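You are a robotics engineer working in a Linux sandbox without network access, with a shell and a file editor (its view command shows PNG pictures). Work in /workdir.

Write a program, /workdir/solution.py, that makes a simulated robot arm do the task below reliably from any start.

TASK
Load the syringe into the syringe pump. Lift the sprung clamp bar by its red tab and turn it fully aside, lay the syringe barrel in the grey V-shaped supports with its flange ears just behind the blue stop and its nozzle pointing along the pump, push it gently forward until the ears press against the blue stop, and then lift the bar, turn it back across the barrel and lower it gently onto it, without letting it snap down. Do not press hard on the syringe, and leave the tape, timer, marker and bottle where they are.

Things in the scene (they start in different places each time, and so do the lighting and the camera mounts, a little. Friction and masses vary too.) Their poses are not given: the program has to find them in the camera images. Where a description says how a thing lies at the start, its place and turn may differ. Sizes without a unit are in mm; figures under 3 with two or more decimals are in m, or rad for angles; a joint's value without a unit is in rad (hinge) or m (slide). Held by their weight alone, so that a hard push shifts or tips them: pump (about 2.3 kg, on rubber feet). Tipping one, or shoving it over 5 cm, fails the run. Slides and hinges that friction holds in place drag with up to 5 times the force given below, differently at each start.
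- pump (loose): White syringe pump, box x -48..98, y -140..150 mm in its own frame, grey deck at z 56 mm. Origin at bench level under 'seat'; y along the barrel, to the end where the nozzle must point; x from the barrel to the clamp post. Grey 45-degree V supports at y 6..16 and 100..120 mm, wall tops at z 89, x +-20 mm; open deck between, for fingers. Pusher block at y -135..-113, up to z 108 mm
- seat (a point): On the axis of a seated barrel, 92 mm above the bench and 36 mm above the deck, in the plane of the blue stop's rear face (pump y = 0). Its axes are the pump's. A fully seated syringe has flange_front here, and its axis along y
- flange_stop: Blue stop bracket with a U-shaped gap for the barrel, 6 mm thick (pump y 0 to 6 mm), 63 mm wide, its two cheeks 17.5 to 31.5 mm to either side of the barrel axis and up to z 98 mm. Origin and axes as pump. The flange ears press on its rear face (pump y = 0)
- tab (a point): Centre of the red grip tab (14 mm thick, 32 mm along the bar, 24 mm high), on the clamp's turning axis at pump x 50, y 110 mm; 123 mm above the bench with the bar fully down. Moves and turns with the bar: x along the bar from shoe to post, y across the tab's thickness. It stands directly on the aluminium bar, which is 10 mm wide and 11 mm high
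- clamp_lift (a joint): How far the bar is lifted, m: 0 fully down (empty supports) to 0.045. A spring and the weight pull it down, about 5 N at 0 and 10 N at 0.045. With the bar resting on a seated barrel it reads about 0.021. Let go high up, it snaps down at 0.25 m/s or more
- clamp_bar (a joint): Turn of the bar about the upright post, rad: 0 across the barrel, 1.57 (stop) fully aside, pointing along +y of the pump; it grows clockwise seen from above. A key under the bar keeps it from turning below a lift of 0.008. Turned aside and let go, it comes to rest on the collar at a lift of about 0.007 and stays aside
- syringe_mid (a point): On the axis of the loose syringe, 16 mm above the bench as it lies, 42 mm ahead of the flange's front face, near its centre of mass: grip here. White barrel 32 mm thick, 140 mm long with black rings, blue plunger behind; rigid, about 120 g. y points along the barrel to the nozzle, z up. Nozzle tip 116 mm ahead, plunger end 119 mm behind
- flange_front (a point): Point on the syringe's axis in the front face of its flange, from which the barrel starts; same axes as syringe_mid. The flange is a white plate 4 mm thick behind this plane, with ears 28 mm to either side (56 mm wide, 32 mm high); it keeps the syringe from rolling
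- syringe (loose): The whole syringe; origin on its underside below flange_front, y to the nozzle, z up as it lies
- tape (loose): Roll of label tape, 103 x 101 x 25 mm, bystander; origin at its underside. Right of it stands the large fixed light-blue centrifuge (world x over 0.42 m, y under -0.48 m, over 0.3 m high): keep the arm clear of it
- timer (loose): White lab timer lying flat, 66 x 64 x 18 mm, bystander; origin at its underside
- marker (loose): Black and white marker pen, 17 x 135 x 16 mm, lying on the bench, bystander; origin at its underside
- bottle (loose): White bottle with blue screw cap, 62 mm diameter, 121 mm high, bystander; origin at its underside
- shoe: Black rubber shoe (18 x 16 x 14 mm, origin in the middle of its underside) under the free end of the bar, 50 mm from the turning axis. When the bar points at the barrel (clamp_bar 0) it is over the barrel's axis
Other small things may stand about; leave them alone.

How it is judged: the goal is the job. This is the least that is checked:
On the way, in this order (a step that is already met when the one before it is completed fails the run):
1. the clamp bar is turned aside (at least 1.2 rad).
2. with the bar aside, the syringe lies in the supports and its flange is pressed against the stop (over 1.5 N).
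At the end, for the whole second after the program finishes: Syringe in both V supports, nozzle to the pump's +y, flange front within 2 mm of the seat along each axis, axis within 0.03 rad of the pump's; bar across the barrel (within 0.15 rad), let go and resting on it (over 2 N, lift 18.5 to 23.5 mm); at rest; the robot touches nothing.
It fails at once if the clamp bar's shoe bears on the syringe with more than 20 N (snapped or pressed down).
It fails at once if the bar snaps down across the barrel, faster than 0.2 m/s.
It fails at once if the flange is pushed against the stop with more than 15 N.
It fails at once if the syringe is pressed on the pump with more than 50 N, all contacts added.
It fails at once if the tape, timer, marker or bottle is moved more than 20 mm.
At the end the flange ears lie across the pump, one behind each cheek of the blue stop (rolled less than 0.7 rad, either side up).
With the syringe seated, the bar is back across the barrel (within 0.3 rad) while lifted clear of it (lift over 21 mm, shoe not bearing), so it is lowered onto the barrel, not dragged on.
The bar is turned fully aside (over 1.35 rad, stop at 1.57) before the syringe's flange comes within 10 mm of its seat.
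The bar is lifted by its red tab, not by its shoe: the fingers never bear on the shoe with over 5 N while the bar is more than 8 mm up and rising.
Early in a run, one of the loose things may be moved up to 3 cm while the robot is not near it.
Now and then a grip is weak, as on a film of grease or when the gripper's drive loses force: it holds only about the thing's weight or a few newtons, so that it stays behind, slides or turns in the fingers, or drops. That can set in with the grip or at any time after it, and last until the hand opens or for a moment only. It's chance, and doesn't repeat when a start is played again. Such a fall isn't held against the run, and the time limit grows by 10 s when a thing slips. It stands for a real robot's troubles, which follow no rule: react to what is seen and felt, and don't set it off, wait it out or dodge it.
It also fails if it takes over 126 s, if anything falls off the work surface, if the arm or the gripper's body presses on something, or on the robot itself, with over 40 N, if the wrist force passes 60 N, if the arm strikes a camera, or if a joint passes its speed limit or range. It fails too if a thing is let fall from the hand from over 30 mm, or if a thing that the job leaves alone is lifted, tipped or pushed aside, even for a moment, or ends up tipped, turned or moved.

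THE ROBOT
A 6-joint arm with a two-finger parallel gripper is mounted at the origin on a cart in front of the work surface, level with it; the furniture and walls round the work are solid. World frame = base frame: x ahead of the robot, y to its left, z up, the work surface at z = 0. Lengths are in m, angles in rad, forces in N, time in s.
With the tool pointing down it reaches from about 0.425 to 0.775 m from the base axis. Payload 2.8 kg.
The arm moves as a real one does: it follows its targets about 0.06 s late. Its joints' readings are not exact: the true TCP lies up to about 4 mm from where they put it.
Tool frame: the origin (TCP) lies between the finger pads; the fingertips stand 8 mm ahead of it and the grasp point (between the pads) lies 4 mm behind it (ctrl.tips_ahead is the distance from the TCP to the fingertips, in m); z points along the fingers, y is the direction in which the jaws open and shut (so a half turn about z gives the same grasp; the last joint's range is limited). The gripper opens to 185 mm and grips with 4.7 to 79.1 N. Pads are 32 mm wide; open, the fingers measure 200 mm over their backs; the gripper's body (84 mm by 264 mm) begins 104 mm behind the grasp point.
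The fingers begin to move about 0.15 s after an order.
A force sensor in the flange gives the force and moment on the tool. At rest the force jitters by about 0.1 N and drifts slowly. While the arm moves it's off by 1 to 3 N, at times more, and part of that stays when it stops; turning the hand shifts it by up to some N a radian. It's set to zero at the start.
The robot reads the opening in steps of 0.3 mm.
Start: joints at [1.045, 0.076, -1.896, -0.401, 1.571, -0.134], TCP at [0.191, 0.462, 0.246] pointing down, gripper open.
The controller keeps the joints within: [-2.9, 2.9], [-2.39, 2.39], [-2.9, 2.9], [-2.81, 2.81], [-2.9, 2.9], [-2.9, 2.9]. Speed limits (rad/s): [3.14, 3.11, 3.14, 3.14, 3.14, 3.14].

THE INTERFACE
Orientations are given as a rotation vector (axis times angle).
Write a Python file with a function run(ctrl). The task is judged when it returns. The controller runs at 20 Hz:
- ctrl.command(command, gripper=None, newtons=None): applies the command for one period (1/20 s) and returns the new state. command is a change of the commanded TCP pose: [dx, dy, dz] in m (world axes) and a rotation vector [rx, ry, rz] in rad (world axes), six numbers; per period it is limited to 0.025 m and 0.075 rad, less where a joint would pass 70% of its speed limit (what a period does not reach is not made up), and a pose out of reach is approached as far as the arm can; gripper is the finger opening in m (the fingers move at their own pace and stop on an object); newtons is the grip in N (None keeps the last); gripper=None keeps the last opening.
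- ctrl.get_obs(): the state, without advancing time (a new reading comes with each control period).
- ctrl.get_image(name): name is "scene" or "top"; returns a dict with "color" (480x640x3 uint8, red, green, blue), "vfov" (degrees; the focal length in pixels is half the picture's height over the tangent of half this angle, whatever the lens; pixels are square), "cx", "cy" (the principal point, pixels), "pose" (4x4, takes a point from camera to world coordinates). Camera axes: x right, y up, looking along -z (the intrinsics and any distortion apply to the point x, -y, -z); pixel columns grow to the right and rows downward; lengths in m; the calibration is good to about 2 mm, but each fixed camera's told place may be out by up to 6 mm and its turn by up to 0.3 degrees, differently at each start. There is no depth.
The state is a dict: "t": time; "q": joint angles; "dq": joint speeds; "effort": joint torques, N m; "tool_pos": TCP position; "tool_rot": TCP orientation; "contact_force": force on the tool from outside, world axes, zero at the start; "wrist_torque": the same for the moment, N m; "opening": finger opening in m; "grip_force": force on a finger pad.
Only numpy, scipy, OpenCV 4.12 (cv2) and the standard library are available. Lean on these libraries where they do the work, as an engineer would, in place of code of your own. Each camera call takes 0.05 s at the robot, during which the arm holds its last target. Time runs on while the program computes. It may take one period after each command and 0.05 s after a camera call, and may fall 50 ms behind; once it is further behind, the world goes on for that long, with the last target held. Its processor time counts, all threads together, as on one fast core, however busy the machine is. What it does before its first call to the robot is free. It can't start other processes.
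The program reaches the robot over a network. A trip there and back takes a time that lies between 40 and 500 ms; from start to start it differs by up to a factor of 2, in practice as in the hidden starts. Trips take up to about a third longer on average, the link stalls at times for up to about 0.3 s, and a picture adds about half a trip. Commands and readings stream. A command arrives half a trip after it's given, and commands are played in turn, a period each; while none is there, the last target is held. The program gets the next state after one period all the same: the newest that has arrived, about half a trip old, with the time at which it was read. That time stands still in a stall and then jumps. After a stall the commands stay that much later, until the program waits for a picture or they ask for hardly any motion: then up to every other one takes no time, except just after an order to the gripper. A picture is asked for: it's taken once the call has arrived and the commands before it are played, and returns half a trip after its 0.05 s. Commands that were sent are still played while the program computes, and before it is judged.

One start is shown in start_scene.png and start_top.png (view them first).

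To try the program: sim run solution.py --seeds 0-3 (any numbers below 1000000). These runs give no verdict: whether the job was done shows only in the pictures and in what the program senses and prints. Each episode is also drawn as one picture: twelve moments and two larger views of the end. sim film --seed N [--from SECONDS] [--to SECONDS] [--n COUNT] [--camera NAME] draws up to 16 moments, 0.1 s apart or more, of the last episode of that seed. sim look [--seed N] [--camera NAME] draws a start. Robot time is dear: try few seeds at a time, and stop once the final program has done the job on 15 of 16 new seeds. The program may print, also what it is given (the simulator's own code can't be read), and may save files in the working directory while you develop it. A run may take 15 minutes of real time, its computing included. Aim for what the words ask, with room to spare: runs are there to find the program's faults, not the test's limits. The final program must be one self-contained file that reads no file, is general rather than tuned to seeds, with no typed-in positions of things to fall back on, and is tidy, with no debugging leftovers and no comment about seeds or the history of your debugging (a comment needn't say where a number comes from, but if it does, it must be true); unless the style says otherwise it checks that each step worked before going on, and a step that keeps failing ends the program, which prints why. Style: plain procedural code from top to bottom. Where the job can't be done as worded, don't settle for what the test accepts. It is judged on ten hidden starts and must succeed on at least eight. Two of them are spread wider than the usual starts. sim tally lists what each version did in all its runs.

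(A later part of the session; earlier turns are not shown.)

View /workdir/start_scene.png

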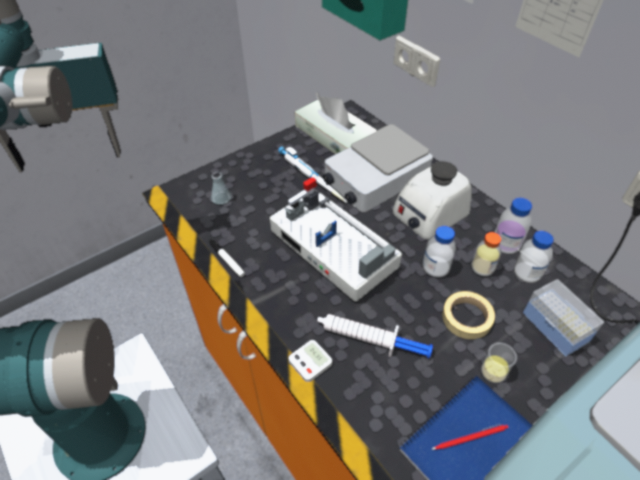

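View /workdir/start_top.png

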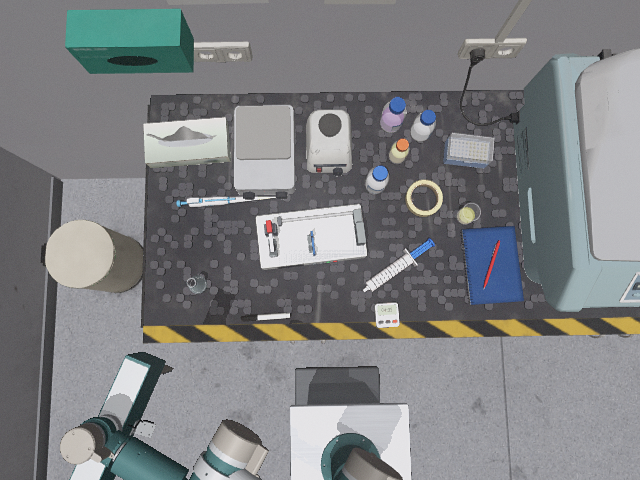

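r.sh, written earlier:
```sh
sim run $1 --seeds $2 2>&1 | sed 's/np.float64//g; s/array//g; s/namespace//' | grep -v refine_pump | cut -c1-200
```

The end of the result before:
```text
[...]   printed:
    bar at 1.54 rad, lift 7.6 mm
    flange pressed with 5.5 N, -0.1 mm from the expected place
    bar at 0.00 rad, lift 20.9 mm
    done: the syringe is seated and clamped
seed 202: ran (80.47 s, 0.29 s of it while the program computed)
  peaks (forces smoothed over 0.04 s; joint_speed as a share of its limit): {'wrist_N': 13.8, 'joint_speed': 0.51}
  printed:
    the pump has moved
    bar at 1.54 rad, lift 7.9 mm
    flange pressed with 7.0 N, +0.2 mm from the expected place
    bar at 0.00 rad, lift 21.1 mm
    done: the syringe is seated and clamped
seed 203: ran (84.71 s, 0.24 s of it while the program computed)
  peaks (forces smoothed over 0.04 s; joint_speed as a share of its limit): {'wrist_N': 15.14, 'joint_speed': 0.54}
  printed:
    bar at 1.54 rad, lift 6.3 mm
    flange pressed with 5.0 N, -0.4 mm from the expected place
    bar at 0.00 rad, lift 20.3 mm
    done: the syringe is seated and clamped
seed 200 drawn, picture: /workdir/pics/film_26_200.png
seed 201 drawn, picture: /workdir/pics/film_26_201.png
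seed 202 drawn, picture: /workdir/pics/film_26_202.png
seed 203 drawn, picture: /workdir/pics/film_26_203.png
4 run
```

```bash
cd /workdir && sim run solution.py --seeds 204-207 2>&1 | tail -80
```

View /workdir/pics/film_26_202.png

```text
seed 204: stopped at 126.01 s: out of time (126.01 s, 1.44 s of it while the program computed)
  peaks (forces smoothed over 0.04 s; joint_speed as a share of its limit): {'wrist_N': 12.27, 'joint_speed': 0.37}
  printed:
    bar at 1.54 rad, lift 7.4 mm
    the pump has moved
    flange pressed with 6.2 N, +4.4 mm from the expected place
    the flange did not meet the stop
    flange pressed with 5.1 N, +4.4 mm from the expected place
    the flange did not meet the stop
    flange pressed with 6.4 N, +4.4 mm from the expected place
    the flange did not meet the stop
    flange pressed with 5.9 N, +4.4 mm from the expected place
    the flange did not meet the stop
    flange pressed with 6.4 N, +4.4 mm from the expected place
    the flange did not meet the stop
seed 205: ran (81.03 s, 0.17 s of it while the program computed)
  peaks (forces smoothed over 0.04 s; joint_speed as a share of its limit): {'wrist_N': 12.13, 'joint_speed': 0.41}
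  printed:
    the pump has moved
    bar at 1.54 rad, lift 7.7 mm
    flange pressed with 5.0 N, -1.4 mm from the expected place
    bar at 0.01 rad, lift 20.7 mm
    done: the syringe is seated and clamped
seed 206: ran (76.93 s, 0.22 s of it while the program computed)
  peaks (forces smoothed over 0.04 s; joint_speed as a share of its limit): {'wrist_N': 13.42, 'joint_speed': 0.58}
  printed:
    bar at 1.54 rad, lift 8.1 mm
    flange pressed with 5.3 N, +0.4 mm from the expected place
    bar at 0.01 rad, lift 20.6 mm
    done: the syringe is seated and clamped
seed 207: ran (74.26 s, 0.18 s of it while the program computed)
  peaks (forces smoothed over 0.04 s; joint_speed as a share of its limit): {'wrist_N': 14.24, 'joint_speed': 0.37}
  printed:
    bar at 1.54 rad, lift 7.4 mm
    flange pressed with 6.1 N, +0.5 mm from the expected place
    bar at 0.01 rad, lift 21.2 mm
    done: the syringe is seated and clamped
seed 204 drawn, picture: /workdir/pics/film_30_204.png
seed 205 drawn, picture: /workdir/pics/film_30_205.png
seed 206 drawn, picture: /workdir/pics/film_30_206.png
seed 207 drawn, picture: /workdir/pics/film_30_207.png
4 run
```

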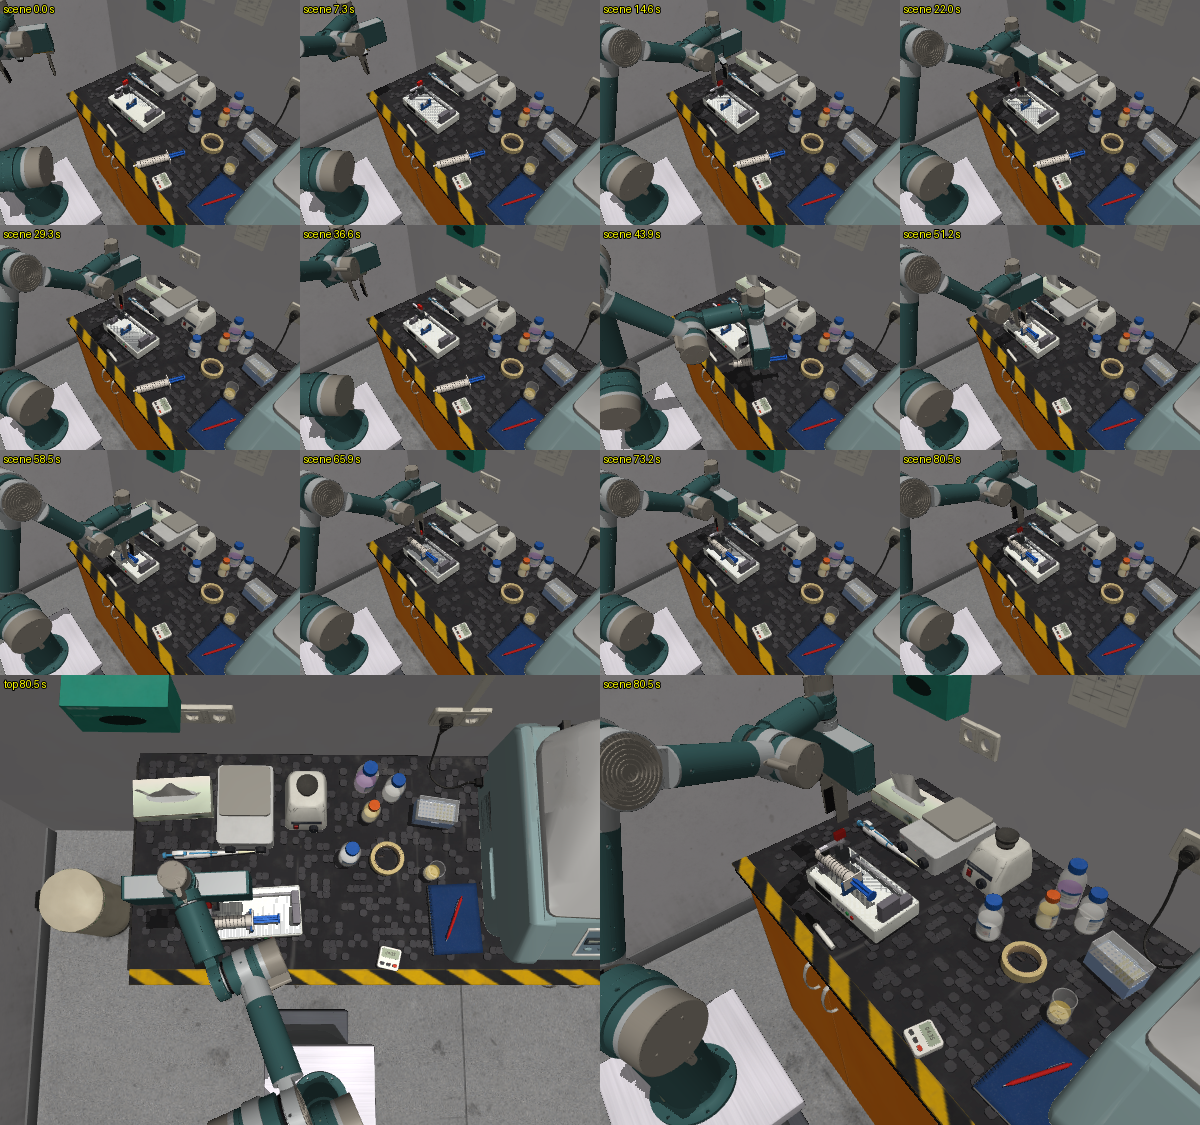

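View /workdir/pics/film_30_204.png

```bash
cd /workdir && sed -n 1,450p solution.py
```

```bash
cd /workdir && sed -n 450,900p solution.py
```

```bash
cd /workdir && cat harness.py r.sh show.py plot.py; sim tally | tail -40
```

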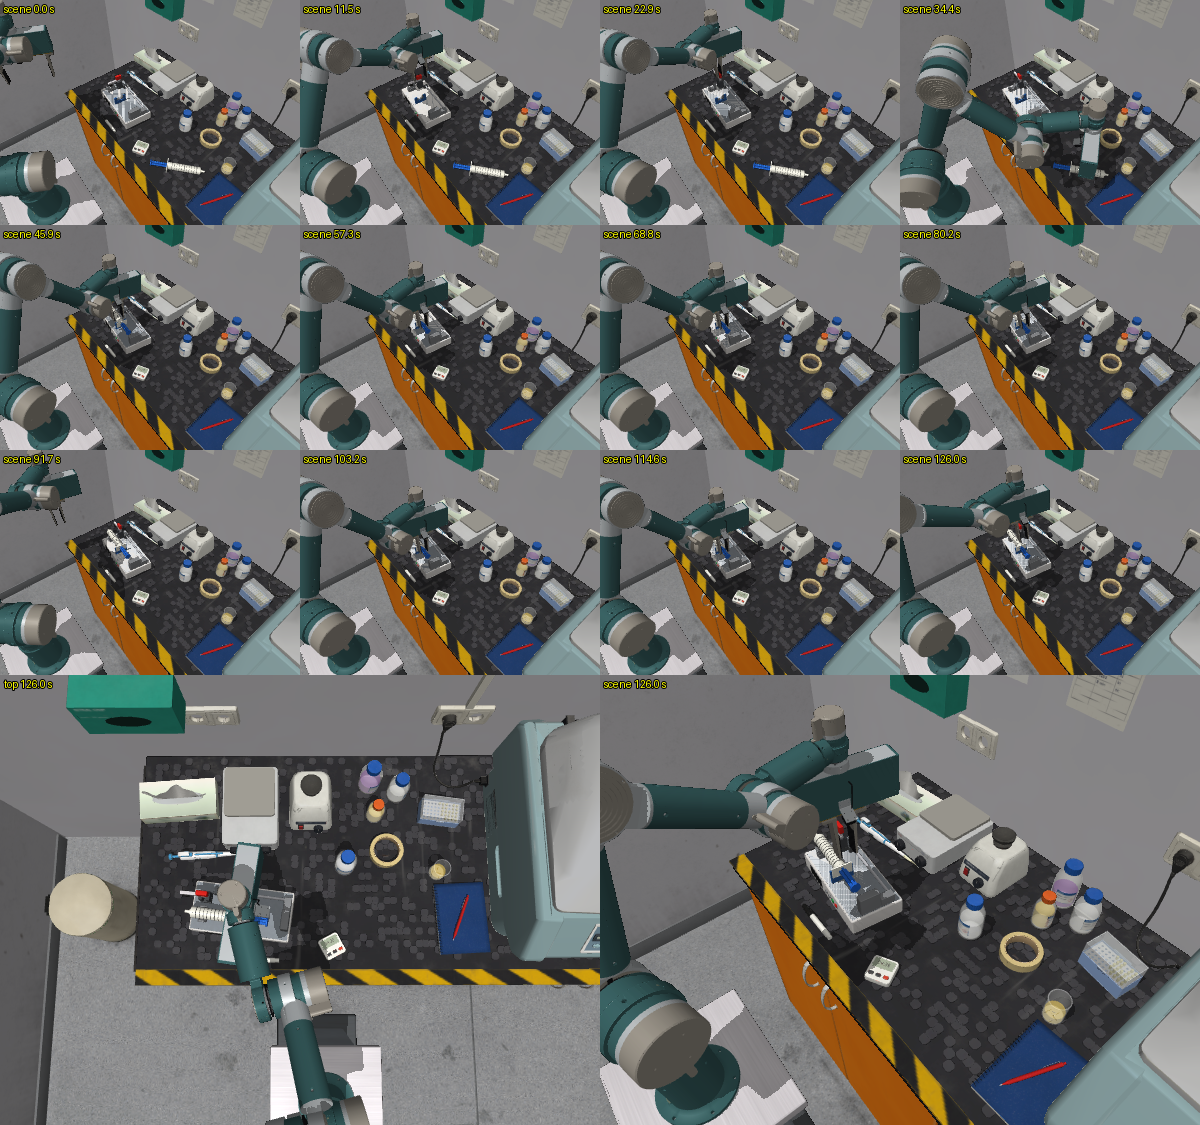

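```text
"""Load a syringe into a syringe pump and close the clamp on it.

The cameras give the layout to about a centimetre. The hand then feels for the red tab, which
fixes the pump in the arm's own coordinates and corrects both cameras. Readings arrive late, so
delicate contacts are made at a creep. Lengths are in m, angles in rad, forces in N.
"""
from types import SimpleNamespace

import cv2
import numpy as np
from scipy.ndimage import map_coordinates
from scipy.optimize import minimize
from scipy.spatial.transform import Rotation

# The pump, in its own frame.
TAB = np.array([0.050, 0.110, 0.123])
TAB_LENGTH, TAB_THICKNESS, TAB_HEIGHT = 0.032, 0.014, 0.024
SEAT_HEIGHT = 0.092
BAR_ASIDE, BAR_ACROSS = 1.545, 0.005        # just short of the ends of the bar's turn
BAR_SLACK = 0.06                            # how near counts as there
LIFT_ON_COLLAR, LIFT_ON_BARREL = 0.007, 0.021
LIFT_TO_TURN = 0.007                        # how far above its rests the bar is turned
PUMP_PARTS = np.array([                     # x from, x to, y from, y to, top
    [-0.048, 0.098, -0.140, 0.150, 0.056],  # body
    [-0.032, 0.032, 0.000, 0.006, 0.098],   # stop
    [-0.020, 0.020, 0.006, 0.016, 0.089],   # rear support
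    [-0.020, 0.020, 0.100, 0.120, 0.089],   # front support
    [-0.025, 0.085, -0.135, -0.113, 0.108],  # pusher block
    [0.062, 0.082, -0.113, 0.095, 0.076],   # lead screw
    [0.032, 0.068, 0.092, 0.170, 0.142]])   # post, with the bar aside

# The syringe, measured along its axis from the flange's front face.
RADIUS, FLANGE_THICKNESS, PLUNGER_END = 0.016, 0.004, -0.077
GRIP_AHEAD = 0.052                          # near the centre of mass, pads clear of the supports
LAY_GAP = 0.010                             # between flange and stop when it is laid down

# The arm.
PERIOD = 0.05
LAG = 0.7                                   # s, allowance for a command to show in the readings
PAD_HALF_WIDTH = 0.016
SENSOR_TO_PADS = 0.25
FLEX = 0.075e-3                             # m/N, sideways give that the joints do not report
LIGHT_GRIP, SYRINGE_GRIP, TAB_GRIP = 4.7, 18.0, 25.0
SYRINGE_OPENING = 0.054
TRAVEL_HEIGHT, CARRY_HEIGHT = 0.19, 0.145
PARK = np.array([0.32, 0.47, 0.21])         # leaves both cameras a clear view of the bench
YAW_RANGE = 2.7                             # of the hand, either side of the first joint's angle
WRIST_OFFSET = 0.13                         # bearing of the hand less the first joint's angle

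SHIFT_PIXELS = 2.2                          # shadows alone can move the tab's image by over one
UP = np.array([0.0, 0.0, 1.0])
TRIES = 4
LATEST_RESTART = 80                         # s, after which reopening the clamp cannot end in time


# ---------------------------------------------------------------- geometry

def wrap(angle):
    return (angle + np.pi) % (2 * np.pi) - np.pi


def unit(vectors):
    return vectors / np.linalg.norm(vectors, axis=-1, keepdims=True)


def turn(yaw):
    return Rotation.from_euler("z", yaw).as_matrix()


def heading(yaw, pitch=0.0):
    yaw, pitch = np.broadcast_arrays(yaw, pitch)
    return np.stack([np.cos(yaw) * np.cos(pitch), np.sin(yaw) * np.cos(pitch), np.sin(pitch)], -1)


def from_pump(pump, points):
    return pump.tab + (np.asarray(points) - TAB) @ turn(pump.yaw).T


def to_pump(pump, points):
    return TAB + (points - pump.tab) @ turn(pump.yaw)


# ---------------------------------------------------------------- arm

def tick(rig, change=(0, 0, 0, 0), opening=None, newtons=None):
    """Change the commanded pose (x, y, z, yaw; the hand always points down) for one period."""
    rig.pose = rig.pose + change
    return rig.ctrl.command([*change[:3], 0, 0, change[3]], opening, newtons)


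def hold(rig, seconds, newtons=None):
    return [tick(rig, newtons=newtons) for _ in range(round(seconds / PERIOD))]


def read_pose(rig, obs):
    yaw = Rotation.from_rotvec(obs["tool_rot"]).as_euler("ZYX")[0]
    return np.append(obs["tool_pos"] - rig.height_error * UP, rig.pose[3] + wrap(yaw - rig.pose[3]))


def mean_force(readings):
    """Force on the fingers. Its level part comes from the moment, which is far less noisy."""
    moment = np.mean([obs["wrist_torque"] for obs in readings], axis=0)
    vertical = np.mean([obs["contact_force"][2] for obs in readings])
    return np.array([-moment[1] / SENSOR_TO_PADS, moment[0] / SENSOR_TO_PADS, vertical])


def rest_force(rig):
    return mean_force(hold(rig, 0.2))


def settle(rig, alarm):
    """Wait until the readings show the arm at rest at its target, or until the alarm goes.

    Under load the arm stops some millimetres short, so after a while rest alone will do.
    """
    for count in range(round(3.0 / PERIOD)):
        obs = tick(rig)
        error = read_pose(rig, obs) - rig.pose
        allowed = 0.004 if count * PERIOD < 1.5 * LAG else 0.012
        arrived = np.linalg.norm(error[:3]) < allowed and abs(error[3]) < 5 * allowed
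        if alarm(obs) or (arrived and np.abs(obs["dq"]).max() < 0.015):
            return obs
    raise RuntimeError(f"the arm stays {np.round(error, 3)} off its target")


def move(rig, point, yaw=None, speed=0.33, spin=1.2, opening=None, wait=True,
         alarm=lambda obs: False):
    """Go smoothly to `point`, stopping early if alarm(reading). Returns the last reading.

    The path curves round the arm's base, so that it stays in reach if its ends are.
    """
    goal = np.append(point, rig.pose[3] if yaw is None else yaw)
    start, end = (np.array([np.hypot(*p[:2]), np.arctan2(p[1], p[0]), *p[2:]])
                  for p in (rig.pose, goal))
    length = np.linalg.norm((goal - rig.pose)[:3])
    seconds = max(np.pi / 2 * length / speed, np.pi / 2 * abs(end[3] - start[3]) / spin,
                  np.sqrt(4 * length), 2 * PERIOD)
    for phase in np.linspace(0, np.pi, int(np.ceil(seconds / PERIOD)) + 1)[1:]:
        radius, bearing, *rest = start + (end - start) * (1 - np.cos(phase)) / 2
        pose = np.array([radius * np.cos(bearing), radius * np.sin(bearing), *rest])
        obs = tick(rig, pose - rig.pose, opening)
        opening = None
        if alarm(obs):
            return obs
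    return settle(rig, alarm) if wait else obs


def rise(rig, height, speed=0.25, **options):
    return move(rig, np.append(rig.pose[:2], height), speed=speed, wait=False, **options)


def creep(rig, direction, reach, speed, free, limit):
    """Advance until the force against the hand, less `free`, is over `limit` and stays so at rest.

    Returns None if nothing was met, else the hand's position where that began and where it
    ended, and the force at rest.
    """
    def resistance(readings):
        return (free - mean_force(readings)) @ direction

    step = np.append(direction * speed * PERIOD, 0)
    obs, fresh = tick(rig), True
    while reach > 0:
        if resistance([obs]) > limit or reach <= speed * PERIOD:
            readings = hold(rig, LAG)
            if resistance(readings[-3:]) > limit:
                first = next(o for o in [obs] + readings if resistance([o]) > limit)
                return SimpleNamespace(first=read_pose(rig, first)[:3],
                                       last=read_pose(rig, readings[-1])[:3],
                                       force=mean_force(readings[-3:]) - free)
            fresh = True
        # Stand still while the link stalls, so that commands do not pile up unseen.
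        before, obs = obs, tick(rig, step * fresh)
        reach -= speed * PERIOD * fresh
        fresh = obs["t"] > before["t"]
    return None


def close_jaws(rig, newtons):
    """Close until the fingers have stopped on something. Returns the last few readings."""
    readings = [tick(rig, opening=0.0, newtons=newtons)]
    for _ in range(round(2.2 / PERIOD)):
        readings.append(tick(rig))
        last = readings[-4:]
        if min(o["grip_force"] for o in last) > 0.6 * newtons and last[-1]["t"] > last[0]["t"] + 0.1 \
                and np.ptp([o["opening"] for o in last]) < 0.0004:
            break
    return readings[-3:]


def open_jaws(rig, opening):
    obs = tick(rig, opening=opening)
    for _ in range(round(2.5 / PERIOD)):
        if obs["opening"] > opening - 0.006:
            return
        obs = tick(rig)
    raise RuntimeError("the fingers do not open")


def park(rig):
    rise(rig, max(rig.pose[2], TRAVEL_HEIGHT))
    move(rig, PARK, np.clip(rig.pose[3], -1.7, 1.7), wait=False)


# ---------------------------------------------------------------- cameras

def look(rig, name):
    """Take a picture. Returns the corrected camera and the picture's red, blue and white parts."""
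    image = rig.ctrl.get_image(name)
    r, g, b = cv2.split(cv2.GaussianBlur(image["color"].astype(np.float32) / 255, (0, 0), 0.6))
    return SimpleNamespace(
        name=name, focal=r.shape[0] / 2 / np.tan(np.radians(image["vfov"]) / 2),
        centre=np.array([image["cx"], image["cy"]]), axes=image["pose"][:3, :3] * [1, -1, -1],
        eye=image["pose"][:3, 3] + rig.camera_shift[name],
        red=np.maximum(r - np.maximum(g, b), 0) / (r + 0.1),
        blue=np.maximum(b - np.maximum(r, g), 0) / (b + 0.1),
        white=np.minimum(np.minimum(r, g), b))


def project(view, points):
    local = (points - view.eye) @ view.axes
    return view.centre + view.focal * local[..., :2] / local[..., 2:]


def at_height(view, pixel, height):
    ray = view.axes @ np.append((pixel - view.centre) / view.focal, 1)
    return view.eye + np.multiply.outer((height - view.eye[2]) / ray[2], ray)


def shade(view, colour, points):
    pixels = project(view, points)
    return map_coordinates(colour, [pixels[..., 1], pixels[..., 0]], order=1)


def blobs(mask, smallest, largest):
    _, _, stats, centres = cv2.connectedComponentsWithStats(mask.astype(np.uint8))
    areas = stats[1:, cv2.CC_STAT_AREA]
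    return centres[1:][(areas >= smallest) & (areas <= largest)]


def polish(score, start, steps):
    """Climb to the nearest peak of `score`."""
    simplex = np.vstack([np.zeros(len(steps)), np.eye(len(steps))])
    best = minimize(lambda u: -score(start + u * steps), simplex[0], method="Nelder-Mead",
                    options={"initial_simplex": simplex, "xatol": 0.05, "fatol": 1e-3, "maxfev": 250})
    return start + best.x * steps


def tab_pixel(view, near, required=True):
    """Centre of the red tab in a picture, given a point within a few centimetres of it."""
    expected = project(view, near)
    found = [p for p in blobs(view.red > 0.3, 25, 260) if np.linalg.norm(p - expected) < 25]
    if required and not found:
        raise RuntimeError(f"the red tab is not to be seen in the {view.name} camera")
    return min(found, key=lambda pixel: np.linalg.norm(pixel - expected), default=None)


def correct_camera(rig, view, tab):
    """Shift a camera across its line of sight so that it sees the tab at the point `tab`."""
    miss = tab - at_height(view, tab_pixel(view, tab), tab[2])
    sight = unit(tab - view.eye)
    shift = miss - sight * (miss @ sight)
    rig.camera_shift[view.name] = rig.camera_shift[view.name] + shift
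    view.eye = view.eye + shift


def pump_edge_contrast(top, tab, yaws, margin, offsets):
    """For each yaw about the tab, how well the pump's four edges show against the dark bench."""
    contrast = 0
    for start, end, outward, weight in (((0.098, -0.13), (0.098, 0.14), (1, 0), 0.5),
                                        ((-0.048, -0.13), (-0.048, 0.14), (-1, 0), 0.1),
                                        ((-0.038, 0.15), (0.088, 0.15), (0, 1), 0.2),
                                        ((-0.038, -0.14), (0.088, -0.14), (0, -1), 0.2)):
        edge = np.linspace((*start, 0.055), (*end, 0.055), 40) - TAB
        across = np.add.outer([-margin, margin], offsets)[..., None, None] * [*outward, 0]
        points = tab + np.einsum("yij,sonj->syoni", turn(yaws), edge + across)
        inside, outside = shade(top, top.white, points).mean(axis=-1)
        contrast = contrast + weight * (inside - outside).max(axis=-1)
    return contrast


def find_pump_yaw(top, tab):
    """The pump's yaw if its tab is at `tab`, and how well the picture agrees."""
    yaws = np.arange(-np.pi, np.pi, 0.04)
    stop = np.linspace((-0.028, 0.003, 0.09), (0.028, 0.003, 0.09), 8) - TAB
    scores = pump_edge_contrast(top, tab, yaws, 0.008, [0]) \
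        + shade(top, top.blue, tab + np.einsum("yij,nj->yni", turn(yaws), stop)).mean(axis=-1)
    return yaws[scores.argmax()], scores.max()


def refine_pump_yaw(top, tab, yaw):
    yaws = yaw + np.arange(-0.06, 0.06, 0.002)
    scores = pump_edge_contrast(top, tab, yaws, 0.002, np.arange(-0.009, 0.009, 0.00075))
    return np.average(yaws, weights=np.maximum(scores - 0.9 * scores.max(), 0))


def find_pump(top):
    """The pump (its tab with the bar down, its yaw, the bar's lift and angle); None if not seen."""
    tabs = [at_height(top, pixel, TAB[2]) for pixel in blobs(top.red > 0.3, 25, 160)]
    fits = [(*find_pump_yaw(top, tab), tab) for tab in tabs]
    yaw, score, tab = max(fits, key=lambda fit: fit[1], default=(0, 0, None))
    if score < 0.4:
        return None
    return SimpleNamespace(tab=tab, yaw=refine_pump_yaw(top, tab, yaw), lift=0.0, angle=0.0)


def syringe_contrast(view, flange, axis, margin=0.0025):
    """How well the outlines of plunger and barrel show, for one pose of the syringe or many."""
    flange, axis = flange[..., None, :], axis[..., None, :]
    sight = unit(flange - view.eye)
    side = unit(np.cross(axis, sight))
    forward = np.cross(sight, side)
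    slant = np.sum(axis * sight, axis=-1, keepdims=True)

    def contrast(colour, inside, outside):
        return (shade(view, colour, inside) - shade(view, colour, outside)).mean(axis=-1)

    def edge(colour, points, outward):
        return contrast(colour, points - margin * outward, points + margin * outward)

    def flanks(colour, first, last, half_width):
        along = np.repeat(np.linspace(first, last, 10), 2)[:, None]
        outward = np.tile([1, -1], 10)[:, None] * side
        return edge(colour, flange + along * axis + half_width * outward, outward)

    # Seen at a slant, the plunger's ends show as arcs that reach past their centres.
    thumb, root = flange + PLUNGER_END * axis, flange - FLANGE_THICKNESS * axis
    across = np.array([[-1], [0], [1]]) * side
    ends = edge(view.blue, thumb - 0.009 * np.abs(slant) * forward + 0.004 * across, -forward) \
        + edge(view.blue, root + 0.009 * slant * forward + 0.004 * across, forward)
    # The thumb disc is wider than the stem, which tells one end from the other.
    disc = contrast(view.blue, thumb + 0.003 * axis + 0.012 * across,
                    root - 0.003 * axis + 0.012 * across)
    plunger = 0.6 * flanks(view.blue, -0.066, -0.008, 0.0095) + 0.2 * ends + 0.3 * disc
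    return plunger, np.maximum(flanks(view.white, 0.010, 0.135, RADIUS), 0)


def find_syringe(top, scene):
    """The syringe, wherever it lies: its flange point and its axis; None if not seen."""
    def flange_and_axis(pose):
        """A pose is the plunger's middle, yaw and pitch."""
        axis = heading(pose[..., 3], pose[..., 4])
        return pose[..., :3] + (FLANGE_THICKNESS - PLUNGER_END) / 2 * axis, axis

    def score(pose, views=(top, scene), margin=0.0025):
        return sum(sum(syringe_contrast(view, *flange_and_axis(pose), margin)) for view in views)

    def best_guess(pixel, heights, yaws, pitches, views):
        height, yaw, pitch = (grid.ravel() for grid in np.meshgrid(heights, yaws, pitches))
        poses = np.column_stack([at_height(top, pixel, height), yaw, pitch])
        scores = score(poses, views, 0.004)
        return scores.max(), poses[scores.argmax()], pixel

    # The overhead camera picks the blue patch and its line; the two cameras give height and tilt.
    masks = top.blue > 0.22, top.blue > 0.14, (top.blue > 0.14) & (top.white > 0.28)
    patches = [pixel for mask in masks for pixel in blobs(mask, 90, 420)]
    if not patches:
        return None
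    _, guess, pixel = max((best_guess(pixel, 0.04, np.arange(-np.pi, np.pi, 0.06), 0.0, [top])
                           for pixel in patches), key=lambda fit: fit[0])
    heights, pitches = np.arange(0.01, 0.15, 0.004), np.arange(-0.6, 0.61, 0.1)
    fits = [best_guess(pixel, heights, guess[3] + flip, pitches, [top, scene]) for flip in (0, np.pi)]
    pose = max((polish(score, fit[1], np.array([0.002, 0.002, 0.003, 0.03, 0.05])) for fit in fits),
               key=score)
    flange, axis = flange_and_axis(pose)
    on_bench = flange[2] < RADIUS + 0.018 and abs(pose[4]) < 0.15
    if on_bench:
        # Its height is known there, so the overhead camera alone places it best.
        def lying(flat):
            return np.array([flat[0], flat[1], RADIUS, flat[2], 0.0])
        start = np.append(at_height(top, project(top, pose[:3]), RADIUS)[:2], pose[3])
        steps = np.array([0.002, 0.002, 0.02])
        pose = lying(polish(lambda flat: score(lying(flat), [top]), start, steps))
        flange, axis = flange_and_axis(pose)
    if score(pose, [top]) < 0.15:
        return None
    return SimpleNamespace(flange=flange, axis=axis, yaw=pose[3], on_bench=on_bench)


def ears_lie_flat(top, syringe):
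    """Whether the ears of a syringe on the bench stand out to both sides of its barrel."""
    side = unit(np.cross(syringe.axis, UP))
    along = np.linspace(-0.010, 0.006, 9)[:, None] * syringe.axis
    ears = [shade(top, top.white, syringe.flange + along + offset * side) for offset in (-0.024, 0.024)]
    return min(np.ptp(ear) for ear in ears) > 0.15


def thumb_shift(view, pump, flange):
    """How far ahead of `flange`, along the pump, a camera sees the syringe; None if it does not.

    It goes by the plunger's thumb end, which is clear of both the hand and the blue stop.
    """
    axis = turn(pump.yaw)[:, 1]
    thumb = flange + PLUNGER_END * axis
    sight = unit(thumb - view.eye)
    plane = np.array([axis, unit(np.cross(axis, sight))])
    rim = thumb - 0.011 * abs(axis @ sight) * np.cross(sight, plane[1])
    end = [(0.0, across) for across in np.linspace(-0.006, 0.006, 6)]
    flanks = [(along, side * 0.011) for along in (0.012, 0.020, 0.028) for side in (-1, 1)]
    outline = np.array(end + flanks)
    outward = 0.004 * np.array([(-1, 0)] * len(end) + [(0, -1), (0, 1)] * 3)

    def score(offset):
        inside, outside = (shade(view, view.blue, rim + (offset[..., None, :] + points) @ plane)
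                           for points in (outline - outward, outline + outward))
        return (inside - outside).mean(axis=-1) - outside[..., :len(end)].mean(axis=-1) / 2

    grid = np.stack(np.meshgrid(np.arange(-0.03, 0.03, 0.001), np.arange(-0.01, 0.01, 0.001)), -1)
    offset = polish(score, grid.reshape(-1, 2)[score(grid).argmax()], np.array([0.001, 0.001]))
    # With its end hidden by the arm, the plunger would be too short to reach here.
    root = flange + (offset + [(-0.010, -0.004), (-0.010, 0.004)]) @ plane
    whole = shade(view, view.blue, root).max() > 0.12
    return offset[0] if whole and score(offset) > 0.12 and abs(offset[1]) < 0.009 else None


def syringe_shift(scene, top, pump, flange):
    """How far ahead of `flange` the syringe is; None unless it is in line and at that height.

    A wrong height looks like a shift to the scene camera only. The arm may hide it from the other.
    """
    oblique, overhead = thumb_shift(scene, pump, flange), thumb_shift(top, pump, flange)
    if oblique is None or overhead is None:
        return oblique
    return overhead if abs(oblique - overhead) < 0.009 else None


def follow_pump(pump, pixels, top, *others):
    """With the bar aside, move the pump to where `top` sees it if all views show it `pixels` off."""
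    tab = pump.tab + LIFT_ON_COLLAR * UP
    for view in (*others, top):
        pixel = tab_pixel(view, tab, required=False)
        if pixel is None or np.linalg.norm(pixel - project(view, tab)) < pixels:
            return
    print("the pump has moved")
    pump.tab = at_height(top, pixel, tab[2]) - LIFT_ON_COLLAR * UP
    pump.yaw = refine_pump_yaw(top, pump.tab, pump.yaw)


# ---------------------------------------------------------------- the clamp

def tab_grip_point(pump, lift):
    return pump.tab + (lift + 0.002) * UP


def on_tab(obs):
    return abs(obs["opening"] - TAB_THICKNESS) < 0.002


def feel_tab(rig, pump, width):
    """Use the jaws as a caliper: they stall on the tab's nearer face, which gives its middle.
```

```text
    """Use the jaws as a caliper: they stall on the tab's nearer face, which gives its middle.

    Returns the force reading from before they touched.
    """
    free = rest_force(rig)
    readings = close_jaws(rig, LIGHT_GRIP)
    jaws = turn(rig.pose[3])[:, 1]
    push = (mean_force(readings) - free) @ jaws
    slack = readings[-1]["opening"] - width
    if slack < -0.003:
        raise RuntimeError("the fingers closed without meeting the tab")
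    if abs(push) < readings[-1]["grip_force"]:   # both pads bear on it
        slack = 0.0
    middle = read_pose(rig, readings[-1])[:3] + jaws * (np.sign(push) * max(slack, 0) / 2 + FLEX * push)
    pump.tab = pump.tab + jaws * ((middle - pump.tab) @ jaws)
    return free


def locate_pump(rig):
    """Find the pump by eye, then its tab by touch, and correct the cameras with that.

    Leaves the jaws on the tab. Returns the pump and the force reading with the hand free.
    """
    for attempt in range(TRIES):
        if attempt:
            park(rig)
        before, top = look(rig, "scene"), look(rig, "top")
        pump = find_pump(top)
        if pump is None:
            print("no pump in the picture")
            continue
        move(rig, pump.tab + 0.055 * UP, pump.yaw + np.pi / 2, opening=0.0, wait=False)
        scene = look(rig, "scene")
        if np.linalg.norm(tab_pixel(scene, pump.tab) - tab_pixel(before, pump.tab)) > SHIFT_PIXELS:
            print("the pump has moved")
            continue

        on_top = pump.tab + (TAB_HEIGHT / 2 + rig.ctrl.tips_ahead) * UP
        obs = move(rig, on_top + 0.006 * UP, speed=0.07)
        rig.pose = read_pose(rig, obs)
        touch = creep(rig, -UP, 0.014, 0.003, rest_force(rig), 3.0)
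        if touch is None:
            print("the fingers missed the tab")
            continue
        rig.height_error = touch.first[2] - on_top[2]
        rig.pose[2] -= rig.height_error
        rise(rig, on_top[2] + 0.005)
        open_jaws(rig, 0.07)

        move(rig, tab_grip_point(pump, 0), speed=0.07)
        feel_tab(rig, pump, TAB_LENGTH)
        tick(rig, opening=0.07)
        hold(rig, 0.3)
        move(rig, tab_grip_point(pump, 0), pump.yaw)
        free = feel_tab(rig, pump, TAB_THICKNESS)
        for view in (scene, top):
            correct_camera(rig, view, pump.tab)
        return pump, free
    raise RuntimeError("the pump's tab could not be found")


def reach_for_tab(rig, pump):
    """From above the tab, come down and close the jaws lightly on it."""
    move(rig, tab_grip_point(pump, pump.lift), speed=0.1)
    return feel_tab(rig, pump, TAB_THICKNESS)


def squeeze_tab(rig, pump):
    if np.linalg.norm((pump.tab - rig.pose[:3])[:2]) > 0.0007:
        tick(rig, opening=0.04)
        hold(rig, 0.2)
        move(rig, tab_grip_point(pump, pump.lift), speed=0.02, wait=False)
    tick(rig, opening=0.0, newtons=TAB_GRIP)
    hold(rig, 0.6)


def bar_angle(pump, pose):
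    return pump.yaw - pose[3]


def raise_and_turn(rig, pump, free, lift, goal):
    """Raise the gripped bar to `lift` and turn it to `goal`.

    Returns whether it got there aloft, and how far it got. If it did not, the bar is taken to one
    of its two sure rests: aside, or across if it hardly left there or jammed on the way.
    """
    spring = 5 + 5 * lift / 0.045
    point, start = tab_grip_point(pump, lift), bar_angle(pump, rig.pose)
    obs = move(rig, point, speed=0.03)
    short = point[2] - read_pose(rig, obs)[2]
    if short > 0.002:
        point = point + short * UP
        move(rig, point, speed=0.03, wait=False)
        obs = hold(rig, LAG)[-1]
    twist = obs["wrist_torque"][2]

    def dropped(*readings):
        return (free - mean_force(readings))[2] < 0.7 * spring or not on_tab(readings[-1]) \
            or readings[-1]["grip_force"] < 0.5 * TAB_GRIP

    def blocked(obs):
        return abs(obs["wrist_torque"][2] - twist) > 0.55

    angle, readings = start, hold(rig, 0.2)
    for _ in range(2 * TRIES):
        if dropped(*readings[-4:]) or blocked(readings[-1]):
            break
        obs = move(rig, point, pump.yaw - goal, spin=0.9, alarm=lambda o: dropped(o) or blocked(o))
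        angle = bar_angle(pump, read_pose(rig, obs))
        if abs(angle - goal) < BAR_SLACK and not dropped(obs):
            if blocked(obs):    # by its end stop
                move(rig, point, pump.yaw - angle, wait=False)
            return True, angle
        readings = hold(rig, LAG + 0.2)

    reached = bar_angle(pump, rig.pose)
    # A shoe that has fallen on the barrel drags it towards the stop on its way aside.
    if start > 0.15 or (angle > 0.15 and not blocked(readings[-1])):
        move(rig, point, pump.yaw - BAR_ASIDE + BAR_SLACK / 2, spin=0.9)
    else:
        move(rig, point, pump.yaw - start)
    return False, reached


def swing_bar(rig, pump, free, goal, rest):
    """With the jaws on the tab, lift the bar, turn it to `goal` and lower it to the lift `rest`.

    Leaves the hand above the tab. Returns whether the bar got there as it should, and whether
    its shoe may have been dragged over the barrel.
    """
    squeeze_tab(rig, pump)
    aloft, reached = raise_and_turn(rig, pump, free, max(pump.lift, rest) + LIFT_TO_TURN, goal)
    pump.angle = bar_angle(pump, rig.pose)
    aside = pump.angle > BAR_ASIDE - BAR_SLACK

    top = read_pose(rig, tick(rig))[2]
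    if aloft:
        # Reversing the loaded joints takes some millimetres of command before the hand moves.
        move(rig, rig.pose[:3] - 0.012 * UP, speed=0.0045, wait=False,
             alarm=lambda o: read_pose(rig, o)[2] < top - 0.0003 or (free - mean_force([o]))[2] < 4.5)
    # The bar is down once the spring pulls on the hand with less than 3.5 N.
    down = creep(rig, -UP, 0.045, 0.003 if aside else 0.0015, free, -3.5)
    if down is None:
        raise RuntimeError("the bar does not come to rest")
    square = on_tab(tick(rig))
    open_jaws(rig, 0.04)
    rise(rig, TRAVEL_HEIGHT + rest)

    # The loaded arm strays sideways a little and can take the pump with it.
    pump.tab[:2] = (down.last + FLEX * down.force)[:2]
    pump.lift = LIFT_ON_COLLAR if aside else rest if aloft else pump.lift
    felt = down.first[2] - tab_grip_point(pump, 0)[2]
    lowered = aloft and abs(felt - rest) < 0.003
    outcome = f"lift {1000 * felt:.1f} mm" if lowered else "after slipping or sticking"
    print(f"bar at {pump.angle:.2f} rad, {outcome}")
    return square and (aside if goal == BAR_ASIDE else lowered), aside and reached < 1.2


def open_clamp(rig, pump, free):
    """With the jaws on the tab, turn the bar aside."""
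    for attempt in range(TRIES):
        if attempt:
            free = reach_for_tab(rig, pump)
        if swing_bar(rig, pump, free, BAR_ASIDE, LIFT_ON_COLLAR)[0]:
            return
    raise RuntimeError("the bar could not be turned aside")


def close_clamp(rig, pump):
    """Bring the bar down on the barrel. Returns False if the syringe may have left its seat."""
    move(rig, np.append(pump.tab[:2], TRAVEL_HEIGHT), pump.yaw - pump.angle, opening=0.04, wait=False)
    for _ in range(TRIES):
        closed, dragged = swing_bar(rig, pump, reach_for_tab(rig, pump), BAR_ACROSS, LIFT_ON_BARREL)
        if dragged:
            return False
        if closed:
            seat = from_pump(pump, (0, 0, SEAT_HEIGHT))
            for name, tolerance in (("top", 0.004), ("scene", 0.008)):
                shift = thumb_shift(look(rig, name), pump, seat)
                if shift is not None:
                    return abs(shift) < tolerance
            return False
    raise RuntimeError("the bar could not be lowered onto the barrel")


# ---------------------------------------------------------------- the syringe

def hand_yaws(rig, stations):
    """The hand's yaw at each station (point, heading of the syringe) of one grasp.

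    Of the two grasps half a turn apart, takes the one that turns least within the joint's range.
    """
    bearings = np.array([np.arctan2(point[1], point[0]) - WRIST_OFFSET for point, _ in stations])
    options = []
    for flip in (0, np.pi):
        wrist = wrap(np.array([yaw for _, yaw in stations]) + flip - bearings)
        yaws = bearings + wrist
        turning = abs(yaws[0] - rig.pose[3]) + 2 * np.abs(np.diff(yaws)).sum() + abs(yaws[-1] + np.pi / 2)
        options.append((max(np.abs(wrist).max(), YAW_RANGE), turning, list(yaws)))
    return min(options)[2]


def yaw_along(rig, pump):
    """The nearest yaw of the hand that has the jaws shut across the pump."""
    return rig.pose[3] + wrap(2 * (pump.yaw + np.pi / 2 - rig.pose[3])) / 2


def choose_grip(pump, syringe):
    """How far ahead of the flange the fingers best fit round the barrel, clear of the pump."""
    side = unit(np.cross(syringe.axis, UP))
    fingers = np.array([along * heading(syringe.yaw) + across * side
                        for along in np.linspace(-0.019, 0.019, 9)
                        for across in (-0.036, -0.027, -0.018, 0.018, 0.027, 0.036)])

    def cost(ahead):
        tips = syringe.flange + ahead * syringe.axis + fingers - 0.014 * UP
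        x, y, z = to_pump(pump, tips).T[..., None]
        x0, x1, y0, y1, top = PUMP_PARTS.T
        return np.sum((x > x0) & (x < x1) & (y > y0) & (y < y1) & (z < top)) + abs(ahead - GRIP_AHEAD)

    return min(GRIP_AHEAD + np.arange(-0.030, 0.075, 0.005), key=cost)


def lost(obs):
    return obs["opening"] < 2 * RADIUS - 0.002


def reach_for(rig, point, yaw, careful):
    """Put the open jaws round the barrel; if `careful`, feeling for anything under the fingers."""
    move(rig, np.append(point[:2], TRAVEL_HEIGHT), yaw, opening=SYRINGE_OPENING, wait=False)
    if not careful:
        move(rig, point, speed=0.2)
        return
    move(rig, point + 0.026 * UP, speed=0.2)
    # Off the bench its height is less sure, so go deeper to be certain of passing its middle.
    blocked = creep(rig, -UP, min(0.031, rig.pose[2] - RADIUS), 0.008, rest_force(rig), 4.0)
    if blocked is not None:
        rise(rig, blocked.first[2] + 0.001)


def grip_and_lift(rig):
    """Grip the barrel and lift it. Returns whether it came along."""
    for _ in range(2):
        obs = close_jaws(rig, SYRINGE_GRIP)[-1]
        # A fallen barrel can be wedged askew between the pads until it is lifted.
        on_barrel = not lost(obs) and obs["opening"] < 2 * RADIUS + 0.01
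        if on_barrel and obs["grip_force"] > 0.6 * SYRINGE_GRIP:
            return not lost(rise(rig, max(CARRY_HEIGHT, rig.pose[2] + 0.07), speed=0.2, alarm=lost))
        open_jaws(rig, SYRINGE_OPENING)
    return False


def put_back(rig, point, yaw):
    """Set the syringe on the bench, gripped lightly so that it levels. Returns whether it got there."""
    if lost(move(rig, np.append(point[:2], rig.pose[2]), yaw, speed=0.25, wait=False, alarm=lost)) \
            or lost(move(rig, point + 0.05 * UP, speed=0.15, alarm=lost)):
        return False
    free = mean_force(hold(rig, 0.2, LIGHT_GRIP))
    obs = move(rig, point, speed=0.04, alarm=lambda o: (mean_force([o]) - free)[2] > 15)
    open_jaws(rig, SYRINGE_OPENING)
    return not lost(obs)


def tip_over(rig, syringe):
    """Nudge the upper ear of a syringe that stands on its other ear, so that it lies flat."""
    side = unit(np.cross(syringe.axis, UP))
    start = syringe.flange + 0.042 * UP - 0.034 * side
    yaw, = hand_yaws(rig, [(start, syringe.yaw)])
    move(rig, np.append(start[:2], TRAVEL_HEIGHT), yaw, opening=0.0, wait=False)
    move(rig, start, speed=0.2, wait=False)
    move(rig, start + 0.045 * side, speed=0.05, wait=False)


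def carry_to_pump(rig, pump, yaw):
    """Bring the syringe over the pump's rear end, where its turn cannot sweep into the clamp.

    Returns how far ahead of the flange it is seen to be held, or None if it has slipped.
    """
    point = from_pump(pump, (0, -0.07, CARRY_HEIGHT))
    if lost(move(rig, point, yaw, speed=0.25, wait=False, alarm=lost)):
        return None
    hold(rig, 0.1)
    scene, top = look(rig, "scene"), look(rig, "top")
    obs = tick(rig)
    shift = syringe_shift(scene, top, pump, read_pose(rig, obs)[:3] - GRIP_AHEAD * turn(pump.yaw)[:, 1])
    if lost(obs) or shift is None or not -0.015 < shift < 0.008:
        return None
    follow_pump(pump, 2 * SHIFT_PIXELS, top)    # the arm may hide part of the tab here
    return GRIP_AHEAD - shift


def lay_down(rig, pump, ahead):
    """Lower the barrel into the supports and let go. The light grip caps the force on it."""
    def above(gap):
        return from_pump(pump, (0, ahead - LAY_GAP, SEAT_HEIGHT + gap))

    if lost(move(rig, above(0.04), yaw_along(rig, pump), speed=0.2, wait=False, alarm=lost)) \
            or lost(move(rig, above(0.016), speed=0.06, alarm=lost)):
        return False
    free = mean_force(hold(rig, 0.2, LIGHT_GRIP))
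    move(rig, above(0.002), speed=0.02, wait=False)
    creep(rig, -UP, 0.006, 0.0015, free, 2.0)
    open_jaws(rig, 0.046)
    rise(rig, SEAT_HEIGHT + 0.04)
    return True


def gap_to_stop(scene, top, pump):
    """The gap between flange and stop if the syringe lies in the supports behind it, else None."""
    shift = syringe_shift(scene, top, pump, from_pump(pump, (0, -LAY_GAP, SEAT_HEIGHT)))
    return None if shift is None or shift > LAY_GAP + 0.004 else LAY_GAP - shift


def push_home(rig, pump, gap):
    """Straddle the plunger and push on both ears. Returns whether they pressed on the stop."""
    def behind(distance, height=SEAT_HEIGHT):
        return from_pump(pump, (0, -distance - FLANGE_THICKNESS - PAD_HALF_WIDTH, height))

    move(rig, behind(gap + 0.012, rig.pose[2]), yaw_along(rig, pump), opening=0.032, wait=False)
    move(rig, behind(gap + 0.012), speed=0.08)
    free = rest_force(rig)
    forward = turn(pump.yaw)[:, 1]
    move(rig, behind(0.003), speed=0.015, alarm=lambda o: (free - mean_force([o])) @ forward > 2.5)
    touch = creep(rig, forward, 0.008, 0.0015, free, 2.5)
    move(rig, rig.pose[:3] - 0.008 * forward, speed=0.03, wait=False)
    rise(rig, TRAVEL_HEIGHT)
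    if touch is None:
        return False
    beyond = (touch.first - behind(0)) @ forward
    print(f"flange pressed with {-touch.force @ forward:.1f} N, "
          f"{1000 * beyond:+.1f} mm from the expected place")
    return abs(beyond) < 0.0035


def fetch(rig, pump, syringe, home):
    """Pick the syringe up and lay it in the supports. Returns whether it stayed in the hand.

    One that has fallen where it cannot be gripped level and at the usual place goes by way of
    `home`, where it first lay on the bench.
    """
    fallen = not syringe.on_bench or np.linalg.norm(syringe.flange - home.flange) > 0.02
    ahead = choose_grip(pump, syringe) if fallen else GRIP_AHEAD
    regrip = not syringe.on_bench or abs(ahead - GRIP_AHEAD) > 0.001
    stations = [(syringe.flange + ahead * syringe.axis, syringe.yaw)]
    if regrip:
        stations.append((home.flange + ahead * home.axis, home.yaw))
    yaws = hand_yaws(rig, stations + [(pump.tab, pump.yaw + np.pi / 2)])

    reach_for(rig, stations[0][0], yaws[0], careful=fallen)
    if not grip_and_lift(rig):
        return False
    if regrip:
        print("returning the fallen syringe to the bench for a proper grip")
        if not put_back(rig, stations[1][0], yaws[1]):
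            return False
        move(rig, home.flange + GRIP_AHEAD * home.axis, speed=0.06, wait=False)
        if not grip_and_lift(rig):
            return False
    picked_at = np.append(rig.pose[:2], RADIUS)
    ahead = carry_to_pump(rig, pump, yaws[-1])
    if ahead is not None:
        return lay_down(rig, pump, ahead)
    if not lost(tick(rig)):
        put_back(rig, picked_at, yaws[-2])
    return False


def load_syringe(rig, pump):
    """With the bar aside, bring the syringe from wherever it lies to its seat."""
    home = None
    for _ in range(TRIES + 2):
        park(rig)
        scene, top = look(rig, "scene"), look(rig, "top")
        follow_pump(pump, SHIFT_PIXELS, top, scene)
        correct_camera(rig, top, pump.tab + LIFT_ON_COLLAR * UP)
        pump.yaw = refine_pump_yaw(top, pump.tab, find_pump_yaw(top, pump.tab)[0])
        syringe = find_syringe(top, scene)
        if syringe is None:
            print("no syringe in the pictures")
            continue
        if home is not None and syringe.on_bench and not ears_lie_flat(top, syringe):
            print("the syringe stands on an ear; tipping it over")
            tip_over(rig, syringe)
            continue
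        if home is None and syringe.on_bench:
            home = syringe

        in_line = not syringe.on_bench and syringe.axis @ turn(pump.yaw)[:, 1] > np.cos(0.15)
        gap = gap_to_stop(scene, top, pump) if in_line else None
        if gap is None:
            if home is None:
                raise RuntimeError("the syringe is neither on the bench nor in the supports")
            if not fetch(rig, pump, syringe, home):
                print("the syringe slipped; looking for it again")
                continue
            gap = gap_to_stop(look(rig, "scene"), look(rig, "top"), pump)
        if gap is None:
            print("the syringe does not lie in the supports")
        elif push_home(rig, pump, gap):
            return
        else:
            print("the flange did not meet the stop")
    raise RuntimeError("the syringe could not be seated")


# ---------------------------------------------------------------- the job

def run(ctrl):
    rig = SimpleNamespace(ctrl=ctrl, pose=np.zeros(4), height_error=0.0,
                          camera_shift={"top": np.zeros(3), "scene": np.zeros(3)})
    rig.pose = read_pose(rig, ctrl.get_obs())
    try:
        pump, free = locate_pump(rig)
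        open_clamp(rig, pump, free)
        for _ in range(TRIES):
            if pump.lift == LIFT_ON_BARREL:
                if ctrl.get_obs()["t"] > LATEST_RESTART:
                    raise RuntimeError("no time is left to open the clamp and reseat the syringe")
                open_clamp(rig, pump, reach_for_tab(rig, pump))
            load_syringe(rig, pump)
            if close_clamp(rig, pump):
                print("done: the syringe is seated and clamped")
                return
            print("the bar may have disturbed the syringe")
        raise RuntimeError("the syringe does not stay seated under the clamp")
    except RuntimeError as reason:
        print(f"stopped: {reason}")
```

```text

import pickle, os, builtins, traceback
_run=run
class _Proxy:
    def __init__(s,c): s.c=c; s.tips_ahead=c.tips_ahead; s.log=[]; s.ims=[]; s.t=0; s.rig=None
    def _who(s):
        import sys
        f=sys._getframe(2); names=[]
        while f:
            names.append(f.f_code.co_name)
            if 'rig' in f.f_locals: s.rig=f.f_locals['rig']
            f=f.f_back
        for n in names:
            if n not in ('tick','hold','<listcomp>','move','settle','rise','look','rest_force'): return n
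    def get_obs(s): return s.c.get_obs()
    def command(s,*a):
        w=s._who(); a=_inject(s,w,a); o=s.c.command(*a); s.t=o['t']; p=s.rig.pose.copy(); p[2]+=s.rig.height_error
        s.log.append((w,p,o)); return o
    def get_image(s,n):
        w=s._who(); im=s.c.get_image(n); s.ims.append((w,n,im,s.t)); return im
def _inject(s,w,a): return a
def _wrap(name):
    f=globals()[name]
    def g(*a,**k):
        r=f(*a,**k); print('   ',name,r); return r
    globals()[name]=g
for _n in ('thumb_shift','find_syringe','find_pump','refine_pump_yaw','creep','choose_grip'): _wrap(_n)
def run(ctrl):
    global print
    np.set_printoptions(precision=4,suppress=True)
    p=_Proxy(ctrl)
    print=lambda *a: builtins.print('%.1f'%p.t,*a)
    try: _run(p)
    finally:
        print('shift',p.rig.camera_shift,'dz',p.rig.height_error)
        os.makedirs('logs',exist_ok=True); n='logs/%.4f.pkl'%p.ims[0][2]['pose'][0,3]; print(n)
        pickle.dump((p.log,p.ims),open(n,'wb'))
sim run $1 --seeds $2 2>&1 | sed 's/np.float64//g; s/array//g; s/namespace//' | grep -v refine_pump | cut -c1-200
import pickle,cv2,numpy as np,sys
L,I=pickle.load(open(sys.argv[1],'rb'))
idx=[int(a) for a in sys.argv[2:]] or range(len(I))
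im=[]
for k in idx:
    w,n,i,t=I[k]; x0,y0=(130,130) if n=='top' else (150,100)
    m=cv2.resize(i['color'][y0:y0+240,x0:x0+300,::-1],None,fx=2,fy=2,interpolation=cv2.INTER_CUBIC); cv2.putText(m,'%d %s %.1f'%(k,w,t),(5,20),0,.7,(0,255,255),2); im.append(m)
im+=[im[0]*0]*(-len(im)%3)
cv2.imwrite('pics/m.png',np.vstack([np.hstack(im[i:i+3]) for i in range(0,len(im),3)]))
print([(k,i[0],i[1]) for k,i in enumerate(I)])
import pickle,sys,numpy as np,cv2
def plot(LOG,t0=0,t1=1e9,out='pics/p.png'):
    i=np.arange(len(LOG)); T=np.array([l[2]['t'] for l in LOG]); m=(T>=t0)&(T<=t1); L=[l for l,k in zip(LOG,m) if k]; T=T[m]
    S=[('F',np.array([l[2]['contact_force'] for l in L])),('Tq',np.array([l[2]['wrist_torque'] for l in L])),
       ('err mm',np.clip(np.array([(l[2]['tool_pos']-l[1][:3])*1e3 for l in L]),-3,3)),('open/grip',np.array([[l[2]['opening']*1e3,l[2]['grip_force']] for l in L])),('z',np.array([[l[2]['tool_pos'][2]*1e3,l[1][2]*1e3] for l in L]))]
    W,H=1800,250; im=np.full((H*len(S),W,3),255,np.uint8); X=60+(T-T[0])/(T[-1]-T[0])*(W-70)
    for k,(n,Y) in enumerate(S):
        if n in('F','Tq'): Y=Y-Y[0]
        lo,hi=Y.min(),Y.max()+1e-6
        f=lambda y:k*H+H-15-(y-lo)/(hi-lo)*(H-30)
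        for y in np.linspace(lo,hi,6): cv2.line(im,(60,int(f(y))),(W,int(f(y))),(225,225,225)); cv2.putText(im,'%.2f'%y,(0,int(f(y))),0,.4,(0,0,0))
        for j in range(Y.shape[1]): cv2.polylines(im,[np.c_[X,f(Y[:,j])].astype(np.int32)],False,[(0,0,255),(0,160,0),(255,0,0)][j],1,cv2.LINE_AA)
        cv2.putText(im,n,(70,k*H+20),0,.6,(0,0,0))
    last=None;c=0
    for x,l,t in zip(X,L,T):
        if l[0]!=last: last=l[0]; c+=1; cv2.line(im,(int(x),0),(int(x),len(im)),(180,180,180)); cv2.putText(im,'%s %.1f'%(last,t),(int(x),35+14*(c%4)),0,.4,(0,0,0))
    cv2.imwrite(out,im)
if __name__=='__main__':
    plot(pickle.load(open(sys.argv[1],'rb'))[0],*map(float,sys.argv[2:]))
versions 1-5: 11 runs
version 6, inj.py: 1 runs, on seeds 7; peak wrist force 12 N, highest fall 10 mm, largest shift of a thing to be left alone 0 mm
version 7, inj.py: 1 runs, on seeds 7; peak wrist force 12 N, highest fall 10 mm, largest shift of a thing to be left alone 0 mm
version 8, inj.py: 1 runs, on seeds 8; peak wrist force 36 N, highest fall 0 mm, largest shift of a thing to be left alone 0 mm
version 9, inj.py: 1 runs, on seeds 9; peak wrist force 15 N, highest fall 13 mm, largest shift of a thing to be left alone 0 mm
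version 10, inj.py: 1 runs, on seeds 10; peak wrist force 21 N, highest fall 8 mm, largest shift of a thing to be left alone 0 mm
version 11, inj.py: 1 runs, on seeds 8; peak wrist force 13 N, highest fall 0 mm, largest shift of a thing to be left alone 0 mm
version 12, inj.py: 1 runs, on seeds 11; peak wrist force 15 N, highest fall 0 mm, largest shift of a thing to be left alone 0 mm
version 13, inj.py: 1 runs, on seeds 8; peak wrist force 12 N, highest fall 0 mm, largest shift of a thing to be left alone 0 mm
version 14, inj.py: 1 runs, on seeds 11; peak wrist force 12 N, highest fall 0 mm, largest shift of a thing to be left alone 0 mm
version 15, inj.py: 1 runs, on seeds 9; peak wrist force 13 N, highest fall 0 mm, largest shift of a thing to be left alone 0 mm
version 16, inj.py: 1 runs, on seeds 9; peak wrist force 39 N, highest fall 0 mm, largest shift of a thing to be left alone 0 mm
version 17, solution.py as it stands: 8 runs, on seeds 200-207; peak wrist force 15 N, highest fall 0 mm, largest shift of a thing to be left alone 0 mm
```

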